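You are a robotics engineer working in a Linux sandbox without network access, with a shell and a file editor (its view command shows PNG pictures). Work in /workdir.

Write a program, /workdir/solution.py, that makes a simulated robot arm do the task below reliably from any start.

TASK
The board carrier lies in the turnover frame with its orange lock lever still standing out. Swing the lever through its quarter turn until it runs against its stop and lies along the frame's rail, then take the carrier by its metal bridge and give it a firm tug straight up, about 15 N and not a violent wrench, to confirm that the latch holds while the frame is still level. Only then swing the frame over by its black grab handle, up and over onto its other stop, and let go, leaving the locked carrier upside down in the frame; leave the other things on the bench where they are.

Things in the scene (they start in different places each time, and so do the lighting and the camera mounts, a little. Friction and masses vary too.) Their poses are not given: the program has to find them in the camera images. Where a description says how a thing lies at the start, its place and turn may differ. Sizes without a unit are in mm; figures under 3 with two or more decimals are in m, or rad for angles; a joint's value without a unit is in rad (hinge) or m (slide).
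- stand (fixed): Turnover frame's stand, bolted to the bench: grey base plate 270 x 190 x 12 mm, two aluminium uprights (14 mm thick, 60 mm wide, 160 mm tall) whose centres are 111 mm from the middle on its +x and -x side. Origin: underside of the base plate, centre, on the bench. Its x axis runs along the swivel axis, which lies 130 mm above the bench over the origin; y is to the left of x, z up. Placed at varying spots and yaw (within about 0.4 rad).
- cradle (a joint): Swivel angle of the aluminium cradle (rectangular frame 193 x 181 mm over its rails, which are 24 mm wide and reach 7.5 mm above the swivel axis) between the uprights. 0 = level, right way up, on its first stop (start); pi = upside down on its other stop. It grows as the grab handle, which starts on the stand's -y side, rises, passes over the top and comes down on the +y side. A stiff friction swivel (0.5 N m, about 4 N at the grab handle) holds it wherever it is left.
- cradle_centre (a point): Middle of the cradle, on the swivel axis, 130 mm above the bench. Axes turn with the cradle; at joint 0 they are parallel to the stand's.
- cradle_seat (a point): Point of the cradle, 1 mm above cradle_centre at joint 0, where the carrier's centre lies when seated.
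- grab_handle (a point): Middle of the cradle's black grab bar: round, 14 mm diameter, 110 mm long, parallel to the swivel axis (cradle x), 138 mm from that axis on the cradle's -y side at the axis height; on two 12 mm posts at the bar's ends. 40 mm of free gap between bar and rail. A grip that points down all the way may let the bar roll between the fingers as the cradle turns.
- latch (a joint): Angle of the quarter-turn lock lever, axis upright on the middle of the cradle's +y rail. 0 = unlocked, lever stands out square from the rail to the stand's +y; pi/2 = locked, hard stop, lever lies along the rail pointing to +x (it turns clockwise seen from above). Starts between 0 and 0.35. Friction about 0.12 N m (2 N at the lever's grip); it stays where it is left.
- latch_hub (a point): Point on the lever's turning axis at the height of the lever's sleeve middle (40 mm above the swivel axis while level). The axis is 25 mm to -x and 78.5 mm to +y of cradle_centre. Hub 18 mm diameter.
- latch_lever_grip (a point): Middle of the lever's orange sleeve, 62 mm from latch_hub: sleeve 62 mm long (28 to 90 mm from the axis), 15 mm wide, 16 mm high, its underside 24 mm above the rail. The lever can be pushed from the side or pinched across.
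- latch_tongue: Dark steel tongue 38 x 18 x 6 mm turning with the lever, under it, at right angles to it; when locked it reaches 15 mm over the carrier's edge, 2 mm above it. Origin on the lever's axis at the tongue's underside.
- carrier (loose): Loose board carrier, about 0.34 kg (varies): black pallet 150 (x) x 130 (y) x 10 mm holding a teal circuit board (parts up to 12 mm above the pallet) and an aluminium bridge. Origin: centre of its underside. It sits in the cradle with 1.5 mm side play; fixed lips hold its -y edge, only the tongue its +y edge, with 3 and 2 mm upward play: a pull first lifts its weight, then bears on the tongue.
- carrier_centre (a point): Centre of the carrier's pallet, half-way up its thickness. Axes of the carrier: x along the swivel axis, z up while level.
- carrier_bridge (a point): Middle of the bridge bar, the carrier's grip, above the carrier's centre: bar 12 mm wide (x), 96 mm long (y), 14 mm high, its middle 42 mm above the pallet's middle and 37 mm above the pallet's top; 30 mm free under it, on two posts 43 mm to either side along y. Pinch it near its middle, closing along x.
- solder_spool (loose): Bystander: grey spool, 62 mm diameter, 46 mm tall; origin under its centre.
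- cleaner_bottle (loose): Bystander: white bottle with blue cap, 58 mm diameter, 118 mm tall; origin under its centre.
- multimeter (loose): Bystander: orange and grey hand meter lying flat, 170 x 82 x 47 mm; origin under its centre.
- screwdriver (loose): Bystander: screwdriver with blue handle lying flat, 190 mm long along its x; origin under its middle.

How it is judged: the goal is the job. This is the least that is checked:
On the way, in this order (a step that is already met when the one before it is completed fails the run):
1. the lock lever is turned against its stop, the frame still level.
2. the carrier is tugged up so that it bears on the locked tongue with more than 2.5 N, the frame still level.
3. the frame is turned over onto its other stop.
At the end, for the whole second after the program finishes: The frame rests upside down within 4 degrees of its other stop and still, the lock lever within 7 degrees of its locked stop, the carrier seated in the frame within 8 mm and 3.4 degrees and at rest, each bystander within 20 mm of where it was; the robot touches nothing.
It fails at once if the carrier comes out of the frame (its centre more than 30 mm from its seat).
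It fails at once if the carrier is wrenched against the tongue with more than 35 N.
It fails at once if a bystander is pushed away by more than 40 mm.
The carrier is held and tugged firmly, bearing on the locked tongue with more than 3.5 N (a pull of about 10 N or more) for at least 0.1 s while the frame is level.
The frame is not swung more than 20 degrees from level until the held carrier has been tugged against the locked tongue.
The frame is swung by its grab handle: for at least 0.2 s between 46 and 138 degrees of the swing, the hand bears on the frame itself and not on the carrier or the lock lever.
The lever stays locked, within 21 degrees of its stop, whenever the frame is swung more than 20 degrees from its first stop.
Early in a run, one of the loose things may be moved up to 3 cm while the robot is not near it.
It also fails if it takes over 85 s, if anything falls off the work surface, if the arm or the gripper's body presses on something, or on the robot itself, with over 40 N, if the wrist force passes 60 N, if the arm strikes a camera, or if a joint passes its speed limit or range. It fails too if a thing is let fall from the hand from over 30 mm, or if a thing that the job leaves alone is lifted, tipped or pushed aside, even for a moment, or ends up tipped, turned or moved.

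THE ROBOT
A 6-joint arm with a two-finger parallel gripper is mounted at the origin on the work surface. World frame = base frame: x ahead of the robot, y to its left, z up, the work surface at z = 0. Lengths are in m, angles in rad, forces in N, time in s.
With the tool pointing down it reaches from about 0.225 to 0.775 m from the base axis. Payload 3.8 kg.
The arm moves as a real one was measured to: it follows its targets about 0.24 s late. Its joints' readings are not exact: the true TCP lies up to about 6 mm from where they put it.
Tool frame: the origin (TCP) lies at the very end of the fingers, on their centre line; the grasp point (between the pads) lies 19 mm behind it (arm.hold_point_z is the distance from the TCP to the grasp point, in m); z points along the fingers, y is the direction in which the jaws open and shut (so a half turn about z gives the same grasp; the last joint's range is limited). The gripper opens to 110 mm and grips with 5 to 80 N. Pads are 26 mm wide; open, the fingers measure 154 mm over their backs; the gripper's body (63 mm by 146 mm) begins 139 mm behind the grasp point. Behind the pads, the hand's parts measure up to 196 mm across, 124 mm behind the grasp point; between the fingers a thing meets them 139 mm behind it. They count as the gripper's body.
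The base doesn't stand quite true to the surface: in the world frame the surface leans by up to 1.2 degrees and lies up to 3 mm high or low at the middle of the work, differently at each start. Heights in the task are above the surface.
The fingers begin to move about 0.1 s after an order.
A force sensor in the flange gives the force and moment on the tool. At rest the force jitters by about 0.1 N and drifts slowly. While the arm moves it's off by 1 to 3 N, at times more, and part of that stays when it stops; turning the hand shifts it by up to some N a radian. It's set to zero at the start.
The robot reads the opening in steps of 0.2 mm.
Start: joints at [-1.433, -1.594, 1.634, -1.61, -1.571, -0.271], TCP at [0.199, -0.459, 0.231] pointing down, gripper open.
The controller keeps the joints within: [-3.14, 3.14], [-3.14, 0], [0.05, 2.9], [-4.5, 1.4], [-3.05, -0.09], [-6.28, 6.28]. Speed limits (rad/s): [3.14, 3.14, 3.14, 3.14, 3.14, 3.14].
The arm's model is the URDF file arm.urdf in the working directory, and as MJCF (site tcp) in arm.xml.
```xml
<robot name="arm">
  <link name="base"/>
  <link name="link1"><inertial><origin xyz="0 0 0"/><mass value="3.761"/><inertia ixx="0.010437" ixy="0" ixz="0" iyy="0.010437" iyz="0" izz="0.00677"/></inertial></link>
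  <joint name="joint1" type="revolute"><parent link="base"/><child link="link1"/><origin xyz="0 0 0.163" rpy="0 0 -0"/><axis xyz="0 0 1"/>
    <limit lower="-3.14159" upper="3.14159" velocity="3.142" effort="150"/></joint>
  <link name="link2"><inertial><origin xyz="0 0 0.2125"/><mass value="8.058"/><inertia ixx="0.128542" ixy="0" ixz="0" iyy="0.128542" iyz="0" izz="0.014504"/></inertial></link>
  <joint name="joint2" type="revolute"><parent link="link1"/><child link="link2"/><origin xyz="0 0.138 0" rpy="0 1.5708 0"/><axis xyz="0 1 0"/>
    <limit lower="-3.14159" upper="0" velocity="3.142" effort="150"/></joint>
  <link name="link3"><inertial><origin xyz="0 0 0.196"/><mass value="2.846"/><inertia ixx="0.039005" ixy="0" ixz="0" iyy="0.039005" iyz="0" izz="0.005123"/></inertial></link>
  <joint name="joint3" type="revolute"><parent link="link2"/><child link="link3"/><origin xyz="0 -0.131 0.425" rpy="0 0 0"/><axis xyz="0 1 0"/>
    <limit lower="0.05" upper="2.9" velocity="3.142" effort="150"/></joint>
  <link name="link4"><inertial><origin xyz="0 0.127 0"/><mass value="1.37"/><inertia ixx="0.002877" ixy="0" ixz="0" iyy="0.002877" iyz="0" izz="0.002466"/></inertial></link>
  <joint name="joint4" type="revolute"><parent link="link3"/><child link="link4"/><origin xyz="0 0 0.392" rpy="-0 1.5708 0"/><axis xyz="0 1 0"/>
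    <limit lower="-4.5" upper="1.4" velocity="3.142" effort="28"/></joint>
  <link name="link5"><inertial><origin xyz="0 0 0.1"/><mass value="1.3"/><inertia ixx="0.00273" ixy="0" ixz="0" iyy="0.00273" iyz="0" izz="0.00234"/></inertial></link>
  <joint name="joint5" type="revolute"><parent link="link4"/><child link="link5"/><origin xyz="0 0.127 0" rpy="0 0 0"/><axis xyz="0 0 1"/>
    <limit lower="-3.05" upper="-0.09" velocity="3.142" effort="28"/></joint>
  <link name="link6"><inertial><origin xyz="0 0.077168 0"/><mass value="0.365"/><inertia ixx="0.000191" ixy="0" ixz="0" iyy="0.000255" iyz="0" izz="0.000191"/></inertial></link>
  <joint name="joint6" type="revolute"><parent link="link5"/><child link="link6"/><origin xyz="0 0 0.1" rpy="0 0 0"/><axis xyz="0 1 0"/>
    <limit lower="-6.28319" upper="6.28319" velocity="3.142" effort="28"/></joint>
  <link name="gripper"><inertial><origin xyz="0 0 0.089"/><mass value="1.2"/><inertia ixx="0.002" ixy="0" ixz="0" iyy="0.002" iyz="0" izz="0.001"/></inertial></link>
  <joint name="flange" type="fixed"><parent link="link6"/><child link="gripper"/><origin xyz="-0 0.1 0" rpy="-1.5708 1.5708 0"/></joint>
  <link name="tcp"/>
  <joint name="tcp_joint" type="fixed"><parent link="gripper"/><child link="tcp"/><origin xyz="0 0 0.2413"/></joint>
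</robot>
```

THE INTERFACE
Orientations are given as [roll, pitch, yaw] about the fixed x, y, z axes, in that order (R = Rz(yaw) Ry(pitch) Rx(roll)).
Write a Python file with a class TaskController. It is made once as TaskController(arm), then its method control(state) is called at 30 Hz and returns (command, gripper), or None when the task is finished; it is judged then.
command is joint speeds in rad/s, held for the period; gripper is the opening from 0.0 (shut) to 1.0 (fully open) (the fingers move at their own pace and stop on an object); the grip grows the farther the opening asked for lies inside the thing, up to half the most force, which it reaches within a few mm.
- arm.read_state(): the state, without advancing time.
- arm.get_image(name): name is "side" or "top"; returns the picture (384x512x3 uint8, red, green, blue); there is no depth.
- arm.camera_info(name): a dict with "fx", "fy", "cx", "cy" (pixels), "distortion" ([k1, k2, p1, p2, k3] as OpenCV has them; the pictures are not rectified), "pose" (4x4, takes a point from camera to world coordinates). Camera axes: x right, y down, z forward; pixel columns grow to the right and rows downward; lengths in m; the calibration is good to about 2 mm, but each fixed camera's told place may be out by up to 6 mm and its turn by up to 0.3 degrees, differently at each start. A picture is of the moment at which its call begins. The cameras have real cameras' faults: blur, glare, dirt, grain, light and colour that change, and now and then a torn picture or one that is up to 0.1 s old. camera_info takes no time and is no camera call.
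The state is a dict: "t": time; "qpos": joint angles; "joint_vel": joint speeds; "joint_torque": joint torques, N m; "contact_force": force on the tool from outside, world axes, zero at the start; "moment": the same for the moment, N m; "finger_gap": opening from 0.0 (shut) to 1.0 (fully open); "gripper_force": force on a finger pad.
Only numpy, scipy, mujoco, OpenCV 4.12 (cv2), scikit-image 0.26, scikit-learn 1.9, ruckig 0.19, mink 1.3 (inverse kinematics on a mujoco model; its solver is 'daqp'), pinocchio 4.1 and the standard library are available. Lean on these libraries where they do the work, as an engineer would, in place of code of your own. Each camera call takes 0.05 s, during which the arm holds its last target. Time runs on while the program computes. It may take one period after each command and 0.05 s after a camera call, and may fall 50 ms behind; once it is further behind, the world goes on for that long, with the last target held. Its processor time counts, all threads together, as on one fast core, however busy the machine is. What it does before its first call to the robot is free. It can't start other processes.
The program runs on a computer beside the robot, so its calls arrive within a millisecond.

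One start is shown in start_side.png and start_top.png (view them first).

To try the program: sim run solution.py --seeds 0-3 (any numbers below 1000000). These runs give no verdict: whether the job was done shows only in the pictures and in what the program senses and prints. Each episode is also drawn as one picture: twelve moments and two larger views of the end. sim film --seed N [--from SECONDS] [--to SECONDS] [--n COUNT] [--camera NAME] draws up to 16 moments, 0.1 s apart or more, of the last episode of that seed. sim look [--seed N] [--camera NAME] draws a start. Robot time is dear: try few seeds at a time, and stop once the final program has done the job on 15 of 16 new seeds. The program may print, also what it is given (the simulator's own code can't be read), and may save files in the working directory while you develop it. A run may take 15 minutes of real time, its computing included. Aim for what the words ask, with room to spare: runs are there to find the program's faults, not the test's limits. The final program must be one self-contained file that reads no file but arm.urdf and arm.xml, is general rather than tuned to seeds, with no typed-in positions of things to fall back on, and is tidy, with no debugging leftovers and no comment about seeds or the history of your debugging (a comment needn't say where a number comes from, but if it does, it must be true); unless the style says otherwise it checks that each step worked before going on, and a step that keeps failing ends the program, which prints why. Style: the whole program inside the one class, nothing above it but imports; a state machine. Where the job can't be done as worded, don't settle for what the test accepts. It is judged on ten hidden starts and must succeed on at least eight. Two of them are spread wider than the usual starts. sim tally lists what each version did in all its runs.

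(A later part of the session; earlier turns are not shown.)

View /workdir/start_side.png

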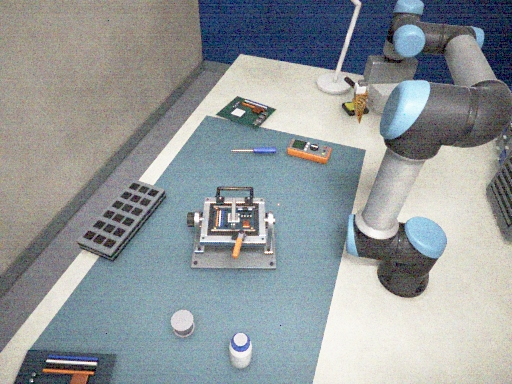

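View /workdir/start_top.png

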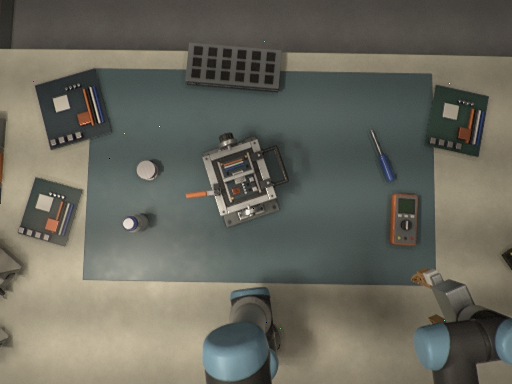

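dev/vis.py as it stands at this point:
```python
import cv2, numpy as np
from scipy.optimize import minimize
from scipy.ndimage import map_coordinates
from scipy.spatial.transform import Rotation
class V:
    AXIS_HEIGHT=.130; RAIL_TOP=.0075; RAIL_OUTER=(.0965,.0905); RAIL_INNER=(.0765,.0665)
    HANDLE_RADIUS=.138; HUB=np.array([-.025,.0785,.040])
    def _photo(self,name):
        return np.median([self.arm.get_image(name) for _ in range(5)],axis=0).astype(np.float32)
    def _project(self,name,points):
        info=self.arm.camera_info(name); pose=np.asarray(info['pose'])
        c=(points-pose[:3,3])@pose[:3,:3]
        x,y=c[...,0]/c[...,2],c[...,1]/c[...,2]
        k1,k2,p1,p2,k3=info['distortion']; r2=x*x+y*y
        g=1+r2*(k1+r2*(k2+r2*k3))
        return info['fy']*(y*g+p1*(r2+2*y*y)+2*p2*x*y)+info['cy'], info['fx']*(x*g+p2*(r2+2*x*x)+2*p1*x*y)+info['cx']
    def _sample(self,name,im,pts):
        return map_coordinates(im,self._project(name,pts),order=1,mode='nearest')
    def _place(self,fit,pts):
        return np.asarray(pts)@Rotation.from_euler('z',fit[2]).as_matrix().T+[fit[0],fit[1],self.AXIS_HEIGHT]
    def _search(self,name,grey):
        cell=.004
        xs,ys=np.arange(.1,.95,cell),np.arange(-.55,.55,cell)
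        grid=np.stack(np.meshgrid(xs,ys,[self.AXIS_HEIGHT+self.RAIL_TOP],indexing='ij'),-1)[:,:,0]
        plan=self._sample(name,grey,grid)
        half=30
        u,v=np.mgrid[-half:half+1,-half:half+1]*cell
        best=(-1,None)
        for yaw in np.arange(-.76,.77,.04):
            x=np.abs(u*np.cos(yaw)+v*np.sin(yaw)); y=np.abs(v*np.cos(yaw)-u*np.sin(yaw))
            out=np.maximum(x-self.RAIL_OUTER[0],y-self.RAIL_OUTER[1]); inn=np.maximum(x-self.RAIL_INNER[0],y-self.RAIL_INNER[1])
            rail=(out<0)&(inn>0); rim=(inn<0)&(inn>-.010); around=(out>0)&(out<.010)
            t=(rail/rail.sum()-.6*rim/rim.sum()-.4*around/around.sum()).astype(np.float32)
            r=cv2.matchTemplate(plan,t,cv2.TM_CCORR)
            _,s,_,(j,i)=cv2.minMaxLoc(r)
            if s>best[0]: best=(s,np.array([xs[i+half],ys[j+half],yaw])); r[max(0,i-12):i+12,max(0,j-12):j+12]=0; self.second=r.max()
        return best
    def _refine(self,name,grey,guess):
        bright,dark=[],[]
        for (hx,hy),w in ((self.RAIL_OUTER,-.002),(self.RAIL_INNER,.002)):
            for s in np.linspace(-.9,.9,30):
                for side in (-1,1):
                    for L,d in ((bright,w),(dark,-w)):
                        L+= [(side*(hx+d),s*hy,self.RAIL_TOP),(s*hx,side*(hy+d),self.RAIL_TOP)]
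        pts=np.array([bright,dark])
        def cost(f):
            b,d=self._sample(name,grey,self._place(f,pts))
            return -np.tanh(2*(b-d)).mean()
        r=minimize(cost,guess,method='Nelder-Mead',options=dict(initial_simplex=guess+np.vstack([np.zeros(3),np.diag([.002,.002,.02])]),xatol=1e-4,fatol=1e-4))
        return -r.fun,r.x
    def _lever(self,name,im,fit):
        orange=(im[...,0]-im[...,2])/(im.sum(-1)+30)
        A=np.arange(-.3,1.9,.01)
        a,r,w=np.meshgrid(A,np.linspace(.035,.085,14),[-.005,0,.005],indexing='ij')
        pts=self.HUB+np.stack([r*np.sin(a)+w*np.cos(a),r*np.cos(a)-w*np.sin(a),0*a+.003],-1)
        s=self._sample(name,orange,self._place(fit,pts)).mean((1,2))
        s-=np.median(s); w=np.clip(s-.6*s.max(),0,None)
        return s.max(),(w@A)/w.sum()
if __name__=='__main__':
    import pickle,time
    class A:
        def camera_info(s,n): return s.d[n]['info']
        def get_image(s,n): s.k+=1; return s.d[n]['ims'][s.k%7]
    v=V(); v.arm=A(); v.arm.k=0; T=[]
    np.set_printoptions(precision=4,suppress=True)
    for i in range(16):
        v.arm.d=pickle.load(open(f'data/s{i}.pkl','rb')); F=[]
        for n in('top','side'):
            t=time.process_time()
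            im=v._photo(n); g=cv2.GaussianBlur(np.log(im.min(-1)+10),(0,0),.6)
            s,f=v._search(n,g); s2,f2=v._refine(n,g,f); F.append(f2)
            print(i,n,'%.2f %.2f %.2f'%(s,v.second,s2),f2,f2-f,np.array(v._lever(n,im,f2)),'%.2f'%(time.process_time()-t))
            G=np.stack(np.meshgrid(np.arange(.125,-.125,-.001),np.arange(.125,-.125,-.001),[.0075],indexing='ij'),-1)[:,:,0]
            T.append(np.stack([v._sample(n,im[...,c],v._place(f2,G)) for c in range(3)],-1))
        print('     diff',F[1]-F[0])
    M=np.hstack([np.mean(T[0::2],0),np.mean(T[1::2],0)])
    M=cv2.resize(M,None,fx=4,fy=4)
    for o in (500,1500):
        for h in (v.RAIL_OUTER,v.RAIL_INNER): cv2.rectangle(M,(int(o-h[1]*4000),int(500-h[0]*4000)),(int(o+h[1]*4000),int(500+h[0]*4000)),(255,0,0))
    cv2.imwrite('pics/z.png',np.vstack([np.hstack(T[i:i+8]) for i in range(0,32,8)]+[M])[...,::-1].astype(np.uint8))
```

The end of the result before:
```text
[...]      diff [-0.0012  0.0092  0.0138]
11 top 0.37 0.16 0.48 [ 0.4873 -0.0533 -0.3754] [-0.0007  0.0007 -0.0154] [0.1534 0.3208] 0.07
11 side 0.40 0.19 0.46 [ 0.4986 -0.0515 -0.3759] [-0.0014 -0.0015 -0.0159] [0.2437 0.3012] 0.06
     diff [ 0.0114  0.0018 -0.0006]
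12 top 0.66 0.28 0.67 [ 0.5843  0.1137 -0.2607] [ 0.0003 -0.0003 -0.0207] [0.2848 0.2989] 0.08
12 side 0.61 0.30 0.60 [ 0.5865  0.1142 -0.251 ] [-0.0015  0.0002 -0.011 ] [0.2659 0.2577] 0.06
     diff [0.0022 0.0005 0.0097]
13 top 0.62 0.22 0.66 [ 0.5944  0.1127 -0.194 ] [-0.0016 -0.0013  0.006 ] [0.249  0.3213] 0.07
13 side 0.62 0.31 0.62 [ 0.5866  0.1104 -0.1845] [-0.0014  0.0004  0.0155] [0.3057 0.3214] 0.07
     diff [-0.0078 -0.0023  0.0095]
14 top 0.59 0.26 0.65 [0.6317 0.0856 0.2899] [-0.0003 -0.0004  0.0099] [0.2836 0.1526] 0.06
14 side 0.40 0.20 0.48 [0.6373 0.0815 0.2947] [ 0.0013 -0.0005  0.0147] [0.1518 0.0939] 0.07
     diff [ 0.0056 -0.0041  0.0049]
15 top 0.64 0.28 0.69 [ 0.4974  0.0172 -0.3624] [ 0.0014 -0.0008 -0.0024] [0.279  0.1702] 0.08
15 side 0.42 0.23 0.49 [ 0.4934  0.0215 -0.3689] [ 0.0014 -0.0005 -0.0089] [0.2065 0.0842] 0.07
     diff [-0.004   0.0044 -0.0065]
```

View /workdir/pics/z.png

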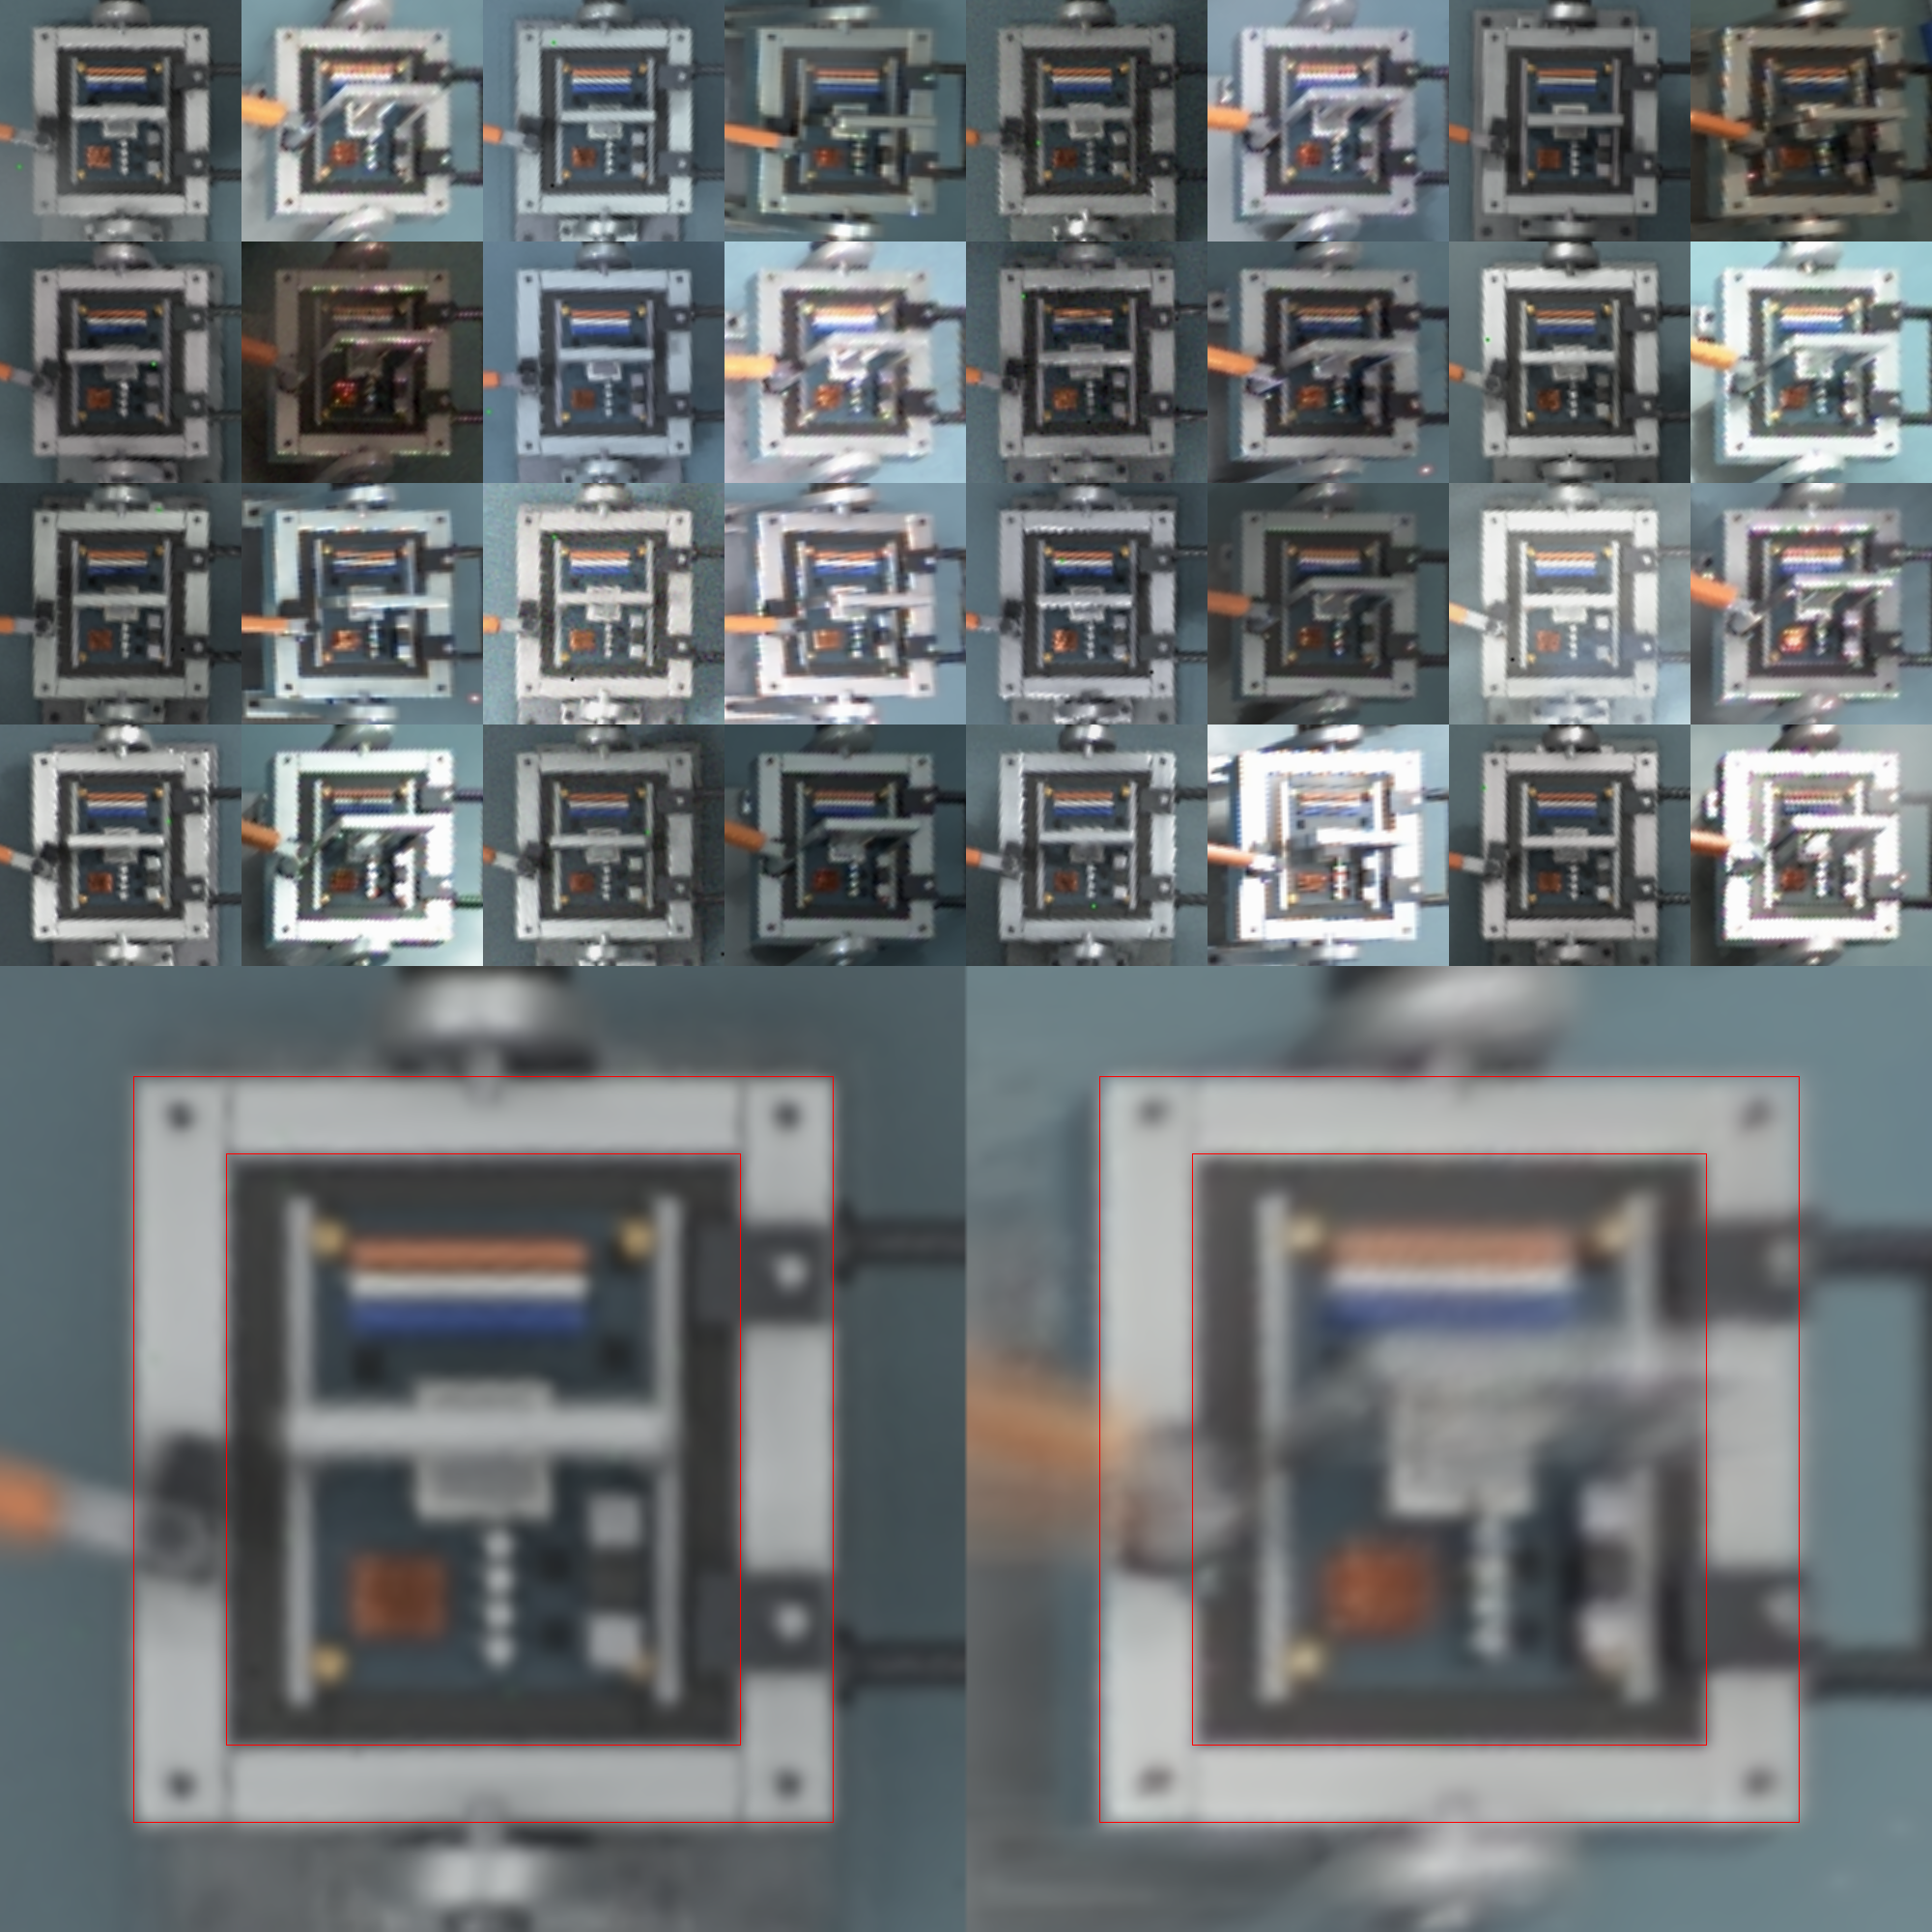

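```bash
cd /workdir; cat > dev/mk1.py <<'E'
src=open('dev/vis.py').read().split("if __name__")[0].replace('class V:','import mujoco,pickle\nclass TaskController:')
src+='''
    def __init__(s,arm):
        s.arm=arm; s.m=mujoco.MjModel.from_xml_path('arm.xml'); s.d=mujoco.MjData(s.m); s.g=None; s.log=[]; s.tag=''
    def fk(s,q):
        s.d.qpos[:]=q; mujoco.mj_kinematics(s.m,s.d); mujoco.mj_comPos(s.m,s.d)
        return s.d.site_xpos[0].copy(),s.d.site_xmat[0].reshape(3,3).copy()
    def control(s,st):
        s.st=st; s.p,R=s.fk(st['qpos']); s.f=st['contact_force']
        if s.g is None:
            s.q=st['qpos'].copy(); s.goal=s.p.copy(); s.h=np.arctan2(R[1,1],R[0,1]); print('h',s.h); s.grip=1.; s.g=s.run()
        try: next(s.g)
        except StopIteration:
            pickle.dump(s.log,open('data/log.pkl','wb')); return None
        c,n=np.cos(s.h),np.sin(s.h); Rd=np.array([[-n,c,0],[c,n,0],[0,0,-1]])
        q=s.q.copy(); J=np.zeros((6,6))
        for _ in range(3):
            p,R=s.fk(q); mujoco.mj_jacSite(s.m,s.d,J[:3],J[3:],0)
            q+=np.linalg.solve(J,np.r_[s.goal-p,Rotation.from_matrix(Rd@R.T).as_rotvec()])
        v=np.clip((q-s.q)*30,-2,2); s.q=s.q+v/30
        s.log.append(dict(st,p=s.p,goal=s.goal.copy(),qc=s.q,tag=s.tag,grip=s.grip))
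        return v,s.grip
    def wait(s,t):
        for _ in range(int(t*30)): yield
    def move(s,p,T,h=None):
        a=s.goal.copy(); h0=s.h; h=h0 if h is None else h; n=int(T*30)
        for i in range(1,n+1):
            u=i/n; u=u**3*(10-15*u+6*u*u); s.goal=a+(p-a)*u; s.h=h0+(h-h0)*u; yield
    def push(s,d,v,F,L):
        f0=s.f.copy()
        for _ in range(int(L/v*30)):
            if (f0-s.f)@d>F: print('hit',s.st['t']); break
            s.goal=s.goal+d*v/30; yield
        yield from s.wait(1)
    def run(s):
        F=[]
        for n in('side','top'):
            im=s._photo(n); g=cv2.GaussianBlur(np.log(im.min(-1)+10),(0,0),.6)
            f=s._refine(n,g,s._search(n,g)[1])[1]; F.append(f); a=s._lever(n,im,f)[1]
        f=np.mean(F,0); P=lambda *p:s._place(f,p); Rz=Rotation.from_euler('z',f[2]).as_matrix(); loc=lambda:(s.p-P(0,0,0))@Rz
        yield
        h=f[2]+np.pi*round((s.h-f[2])/np.pi); s.grip=0.
        yield from s.move(P(0,-.076,.12),2.5,h)
        yield from s.move(P(0,-.076,.022),1.2); yield from s.wait(.8)
        yield from s.push(-Rz[:,2],.005,3,.03); print(loc())
        yield from s.move(P(0,-.076,.09),1.)
        arc=lambda b,z:P(-.025+.066*np.sin(b),.0785+.066*np.cos(b),z)
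        yield from s.move(arc(a-.75,.09),1.5); yield from s.move(arc(a-.75,.022),1.); yield from s.wait(.6)
        for b in np.linspace(a-.75,.95,90): s.goal=arc(b,.022); yield
        yield from s.wait(.5)
        yield from s.push(-Rz[:,1],.005,5,.04); print(loc())
        yield from s.move(s.goal+Rz[:,1]*.02,.7); yield from s.move(s.goal+[0,0,.07],1.); s.grip=.5
        yield from s.move(P(0,0,.09),1.2); yield from s.move(P(0,0,.03),1.2); yield from s.wait(.6)
        f0=s.f.copy()
        while s.grip>0 and np.linalg.norm(s.f-f0)<12: s.grip-=.004; yield
        yield from s.wait(.6)
'''
open('dev/t1.py','w').write(src)
E
python3 dev/mk1.py; sim run dev/t1.py --seeds 1
cat > dev/plot1.py <<'E'
import pickle,numpy as np,matplotlib.pyplot as plt
L=pickle.load(open('data/log.pkl','rb')); g=lambda k:np.array([l[k] for l in L]); t=g('t')
f,a=plt.subplots(5,figsize=(18,14),sharex=True)
a[0].plot(t,g('contact_force')); a[1].plot(t,1e3*(g('goal')-g('p'))); a[1].set_ylim(-4,4); a[2].plot(t,g('p'),t,g('goal'),':'); a[3].plot(t,110*g('finger_gap'),t,110*g('grip'),t,g('gripper_force')); a[4].plot(t,g('moment'))
[x.grid() for x in a]; plt.tight_layout(); plt.savefig('pics/z.png')
E
python3 dev/plot1.py; ls pics
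```

```text
seed 1: ran (35.03 s, 0.1 s of it while the program computed)
  peaks (forces smoothed over 0.04 s; joint_speed as a share of its limit): {'wrist_N': 13.86, 'joint_speed': 0.28}
  printed:
    h 0.4087846535638091
    hit 9.1
    [ 0.00019782 -0.07619666  0.00292649]
    hit 23.9
    [0.02886491 0.08755136 0.02196775]
seed 1 drawn, picture: /workdir/pics/film_17_1.png
1 run
all_side.png
all_top.png
film_17_1.png
look_1.png
z.png
Traceback (most recent call last):
  File "/workdir/dev/plot1.py", line 1, in <module>
    import pickle,numpy as np,matplotlib.pyplot as plt
ModuleNotFoundError: No module named 'matplotlib'
```

```bash
cd /workdir; cat > dev/pl.py <<'E'
import cv2,numpy as np
def plot(t,panels,fn='pics/z.png',W=1800,H=280):
    out=[]
    for name,Y in panels:
        Y=np.asarray(Y,float).reshape(len(t),-1); im=np.full((H,W,3),255,np.uint8); lo,hi=Y.min(),Y.max()+1e-9
        X=lambda t:(60+(t-t0)/(t1-t0)*(W-70)); t0,t1=t[0],t[-1]; V=lambda y:H-20-(y-lo)/(hi-lo)*(H-35)
        st=10**np.floor(np.log10((hi-lo)/4)); st*=[k for k in(1,2,5,10) if (hi-lo)/st/k<11][0]
        for y in np.arange(np.ceil(lo/st)*st,hi,st): cv2.line(im,(60,int(V(y))),(W,int(V(y))),(220,)*3); cv2.putText(im,'%.3g'%round(y,6),(2,int(V(y))+4),0,.45,0)
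        for x in range(int(t0)+1,int(t1)+1): cv2.line(im,(int(X(x)),0),(int(X(x)),H-18),(220,)*3); cv2.putText(im,str(x),(int(X(x))-6,H-4),0,.4,0)
        for y,c in zip(Y.T,[(0,0,220),(0,150,0),(220,0,0),(0,0,0),(200,0,200),(0,160,200)]): cv2.polylines(im,[np.c_[X(t),V(y)].astype(np.int32)],False,c,1,cv2.LINE_AA)
        cv2.putText(im,name,(70,14),0,.55,0); out.append(im)
    cv2.imwrite(fn,np.vstack(out))
E
cat > dev/plot1.py <<'E'
import pickle,numpy as np; from pl import plot
L=pickle.load(open('data/log.pkl','rb')); g=lambda k:np.array([l[k] for l in L]); t=g('t')
plot(t,[('F',g('contact_force')),('goal-p',np.clip(1e3*(g('goal')-g('p')),-3,3)),('p',g('p')),('grip',np.c_[110*g('finger_gap'),110*g('grip'),g('gripper_force')]),('M',g('moment'))])
np.set_printoptions(precision=2,suppress=True,linewidth=160)
for l in L:
    if 8.8<l['t']<9.6 or 23.6<l['t']<24.4 or l['t']>32.3: print('%.2f'%l['t'],l['contact_force'],1e3*l['p'],1e3*l['goal'],np.array([110*l['finger_gap'],110*l['grip'],l['gripper_force']]))
E
python3 dev/plot1.py
```

View /workdir/pics/z.png

View /workdir/pics/film_17_1.png

```text
8.83 [-0.3   0.25  0.96] [570.   -84.69 134.67] [570.   -84.68 133.33] [0.47 0.   0.  ]
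8.87 [-0.53  0.2   1.06] [570.01 -84.69 134.51] [570.   -84.68 133.17] [0.47 0.   0.  ]
8.90 [-0.36  0.26  0.91] [570.   -84.67 134.32] [570.   -84.68 133.  ] [0.47 0.   0.  ]
8.93 [-0.58  0.25  0.49] [570.   -84.68 134.17] [570.   -84.68 132.83] [0.47 0.   0.01]
8.97 [-0.38  0.16  1.17] [570.   -84.68 134.  ] [570.   -84.68 132.67] [0.47 0.   0.28]
9.00 [-0.44  0.28  1.96] [570.01 -84.71 133.85] [570.   -84.68 132.5 ] [0.47 0.   0.62]
9.03 [-0.33  0.09  2.37] [570.04 -84.72 133.76] [570.   -84.68 132.33] [0.47 0.   1.  ]
9.07 [-0.83  0.63  3.24] [570.06 -84.74 133.63] [570.   -84.68 132.17] [0.47 0.   1.39]
9.10 [-1.04  0.41  4.09] [570.08 -84.72 133.53] [570.   -84.68 132.17] [0.47 0.   1.8 ]
9.13 [-1.27  0.51  5.04] [570.11 -84.75 133.44] [570.   -84.68 132.17] [0.47 0.   2.21]
9.17 [-1.56  0.24  5.91] [570.15 -84.73 133.34] [570.   -84.68 132.17] [0.47 0.   2.64]
9.20 [-1.46  0.73  6.82] [570.16 -84.76 133.24] [570.   -84.68 132.17] [0.47 0.   3.05]
9.23 [-1.69  0.91  7.63] [570.18 -84.74 133.15] [570.   -84.68 132.17] [0.47 0.   3.39]
9.27 [-1.76  1.02  7.92] [570.21 -84.76 133.11] [570.   -84.68 132.17] [0.47 0.   3.66]
9.30 [-1.97  1.1   8.59] [570.21 -84.76 133.04] [570.   -84.68 132.17] [0.47 0.   3.86]
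9.33 [-2.17  1.08  8.83] [570.23 -84.78 133.01] [570.   -84.68 132.17] [0.47 0.   4.03]
9.37 [-2.15  0.93  9.12] [570.23 -84.78 133.  ] [570.   -84.68 132.17] [0.47 0.   4.16]
9.40 [-2.4   1.06  9.01] [570.25 -84.78 132.99] [570.   -84.68 132.17] [0.47 0.   4.26]
9.43 [-2.31  1.18  9.3 ] [570.24 -84.77 132.97] [570.   -84.68 132.17] [0.47 0.   4.34]
9.47 [-2.38  1.16  9.51] [570.24 -84.77 132.95] [570.   -84.68 132.17] [0.47 0.   4.39]
9.50 [-2.49  1.26  9.47] [570.23 -84.78 132.9 ] [570.   -84.68 132.17] [0.47 0.   4.44]
9.53 [-2.73  1.01  9.53] [570.26 -84.76 132.94] [570.   -84.68 132.17] [0.47 0.   4.47]
9.57 [-2.48  0.92  9.78] [570.27 -84.79 132.95] [570.   -84.68 132.17] [0.47 0.   4.5 ]
23.63 [-0.05  3.49  0.01] [538.86  79.6  151.99] [539.34  78.02 152.  ] [0.47 0.   1.25]
23.67 [0.11 3.7  0.2 ] [538.92  79.48 152.  ] [539.4   77.86 152.  ] [0.47 0.   1.34]
23.70 [ 0.47  4.24 -0.2 ] [538.99  79.34 151.99] [539.46  77.71 152.  ] [0.47 0.   1.42]
23.73 [ 0.34  4.2  -0.19] [539.05  79.21 151.99] [539.52  77.55 152.  ] [0.47 0.   1.49]
23.77 [ 0.82  4.26 -0.02] [539.11  79.08 152.  ] [539.57  77.39 152.  ] [0.47 0.   1.54]
23.80 [0.27 3.9  0.03] [539.18  78.95 152.02] [539.63  77.24 152.  ] [0.47 0.   1.56]
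23.83 [0.11 5.21 0.64] [539.2   78.85 151.98] [539.69  77.08 152.  ] [0.47 0.   2.33]
23.87 [-0.68  6.47  0.91] [539.21  78.81 151.97] [539.75  76.93 152.  ] [0.47 0.   2.79]
23.90 [-0.88  7.02  1.19] [539.24  78.76 151.98] [539.75  76.93 152.  ] [0.47 0.   3.26]
23.93 [-1.36  7.97  1.17] [539.26  78.72 151.97] [539.75  76.93 152.  ] [0.47 0.   3.72]
23.97 [-1.5   9.29  1.9 ] [539.26  78.7  151.96] [539.75  76.93 152.  ] [0.47 0.   4.18]
24.00 [-2.12 10.07  2.04] [539.3   78.65 151.98] [539.75  76.93 152.  ] [0.47 0.   4.57]
24.03 [-2.19 10.12  2.08] [539.32  78.61 151.98] [539.75  76.93 152.  ] [0.47 0.   4.9 ]
24.07 [-2.62 10.65  2.13] [539.32  78.63 151.98] [539.75  76.93 152.  ] [0.47 0.   5.16]
24.10 [-3.25 10.63  2.51] [539.3   78.6  151.97] [539.75  76.93 152.  ] [0.47 0.   5.36]
24.13 [-3.16 11.14  2.59] [539.33  78.57 151.99] [539.75  76.93 152.  ] [0.47 0.   5.52]
24.17 [-3.36 11.65  2.43] [539.33  78.57 151.97] [539.75  76.93 152.  ] [0.47 0.   5.64]
24.20 [-3.39 11.66  2.77] [539.33  78.55 151.97] [539.75  76.93 152.  ] [0.47 0.   5.73]
24.23 [-3.53 11.7   2.63] [539.34  78.57 151.97] [539.75  76.93 152.  ] [0.47 0.   5.81]
24.27 [-3.73 11.73  2.65] [539.32  78.57 151.93] [539.75  76.93 152.  ] [0.47 0.   5.86]
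24.30 [-3.39 11.81  3.03] [539.35  78.55 151.99] [539.75  76.93 152.  ] [0.47 0.   5.91]
24.33 [-3.62 12.06  2.71] [539.33  78.56 151.97] [539.75  76.93 152.  ] [0.47 0.   5.94]
24.37 [-3.35 12.13  2.74] [539.35  78.54 151.99] [539.75  76.93 152.  ] [0.47 0.   5.96]
32.33 [0.18 0.45 0.41] [543.19 -13.54 160.01] [543.2  -13.56 160.  ] [20.67 18.48  0.  ]
32.37 [0.23 0.5  0.07] [543.19 -13.56 160.  ] [543.2  -13.56 160.  ] [20.2  18.04  0.  ]
32.40 [0.55 0.57 0.16] [543.2  -13.57 160.01] [543.2  -13.56 160.  ] [19.73 17.6   0.28]
32.43 [0.34 0.96 0.35] [543.25 -13.56 160.02] [543.2  -13.56 160.  ] [19.26 17.16  0.26]
32.47 [0.49 0.9  0.58] [543.25 -13.53 160.01] [543.2  -13.56 160.  ] [19.03 16.72  0.29]
32.50 [0.51 0.69 0.31] [543.26 -13.55 160.03] [543.2  -13.56 160.  ] [18.56 16.28  0.3 ]
32.53 [0.4  0.71 0.42] [543.26 -13.53 160.03] [543.2  -13.56 160.  ] [18.09 15.84  0.29]
32.57 [0.52 0.72 0.48] [543.26 -13.53 160.02] [543.2  -13.56 160.  ] [17.62 15.4   0.29]
32.60 [ 1.7   0.88 -0.06] [543.31 -13.52 160.04] [543.2  -13.56 160.  ] [17.15 14.96  0.91]
32.63 [1.65 0.59 0.1 ] [543.38 -13.52 160.1 ] [543.2  -13.56 160.  ] [16.68 14.52  0.97]
32.67 [ 3.31  1.31 -0.37] [543.45 -13.49 160.07] [543.2  -13.56 160.  ] [16.21 14.08  1.73]
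32.70 [ 3.95  1.63 -0.22] [543.55 -13.45 160.11] [543.2  -13.56 160.  ] [15.98 13.64  2.21]
32.73 [ 4.64  1.55 -0.06] [543.66 -13.42 160.14] [543.2  -13.56 160.  ] [15.51 13.2   2.62]
32.77 [5.01 2.44 0.36] [543.76 -13.36 160.2 ] [543.2  -13.56 160.  ] [15.04 12.76  2.99]
32.80 [6.03 2.81 0.58] [543.84 -13.33 160.24] [543.2  -13.56 160.  ] [14.57 12.32  3.36]
32.83 [6.68 2.94 0.53] [543.95 -13.28 160.3 ] [543.2  -13.56 160.  ] [14.1  11.88  3.72]
32.87 [7.76 3.35 1.06] [544.07 -13.29 160.4 ] [543.2  -13.56 160.  ] [13.63 11.44  4.08]
32.90 [8.23 3.67 1.34] [544.17 -13.24 160.46] [543.2  -13.56 160.  ] [13.39 11.    4.45]
32.93 [8.76 3.72 1.89] [544.26 -13.19 160.51] [543.2  -13.56 160.  ] [12.92 10.56  4.81]
32.97 [9.23 3.91 2.45] [544.34 -13.15 160.57] [543.2  -13.56 160.  ] [12.45 10.12  5.17]
33.00 [9.7  4.25 2.7 ] [544.46 -13.13 160.62] [543.2  -13.56 160.  ] [11.98  9.68  5.53]
33.03 [10.56  4.33  2.51] [544.55 -13.09 160.71] [543.2  -13.56 160.  ] [11.51  9.24  5.89]
33.07 [10.75  4.89  3.05] [544.64 -13.06 160.77] [543.2  -13.56 160.  ] [11.04  8.8   6.9 ]
33.10 [10.91  4.87  2.91] [544.68 -13.04 160.8 ] [543.2  -13.56 160.  ] [10.81  8.36 10.89]
33.13 [11.67  4.69  3.05] [544.74 -13.02 160.83] [543.2  -13.56 160.  ] [10.34  8.36 15.84]
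33.17 [11.91  5.29  3.67] [544.83 -13.01 160.9 ] [543.2  -13.56 160.  ] [10.1   8.36 20.97]
33.20 [11.95  5.1   3.75] [544.84 -12.96 160.91] [543.2  -13.56 160.  ] [ 9.87  8.36 32.09]
33.23 [11.82  5.3   3.43] [544.85 -12.97 160.93] [543.2  -13.56 160.  ] [ 9.63  8.36 39.99]
33.27 [12.03  5.17  3.34] [544.87 -12.97 160.95] [543.2  -13.56 160.  ] [ 9.63  8.36 39.99]
33.30 [12.02  5.46  3.63] [544.87 -12.96 160.93] [543.2  -13.56 160.  ] [ 9.63  8.36 39.99]
33.33 [11.8   5.39  3.69] [544.87 -12.98 160.95] [543.2  -13.56 160.  ] [ 9.63  8.36 39.99]
33.37 [11.84  5.25  3.69] [544.88 -12.97 160.95] [543.2  -13.56 160.  ] [ 9.63  8.36 39.99]
33.40 [11.6   5.3   3.77] [544.88 -12.97 160.92] [543.2  -13.56 160.  ] [ 9.63  8.36 39.99]
33.43 [11.82  5.26  3.82] [544.87 -12.97 160.93] [543.2  -13.56 160.  ] [ 9.63  8.36 39.99]
33.47 [11.91  5.36  3.74] [544.87 -12.94 160.96] [543.2  -13.56 160.  ] [ 9.63  8.36 39.99]
33.50 [12.07  5.3   3.78] [544.86 -12.96 160.94] [543.2  -13.56 160.  ] [ 9.63  8.36 39.99]
33.53 [11.75  5.44  3.38] [544.87 -12.96 160.94] [543.2  -13.56 160.  ] [ 9.63  8.36 39.99]
33.57 [11.72  5.37  3.8 ] [544.88 -12.98 160.95] [543.2  -13.56 160.  ] [ 9.63  8.36 39.99]
33.60 [11.79  5.25  3.59] [544.86 -12.98 160.92] [543.2  -13.56 160.  ] [ 9.63  8.36 39.99]
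33.63 [11.91  4.96  3.64] [544.86 -12.96 160.94] [543.2  -13.56 160.  ] [ 9.63  8.36 39.99]
33.67 [11.95  5.26  3.35] [544.88 -12.98 160.95] [543.2  -13.56 160.  ] [ 9.63  8.36 39.99]
33.70 [11.74  5.43  3.59] [544.88 -12.98 160.96] [543.2  -13.56 160.  ] [ 9.63  8.36 39.99]
```

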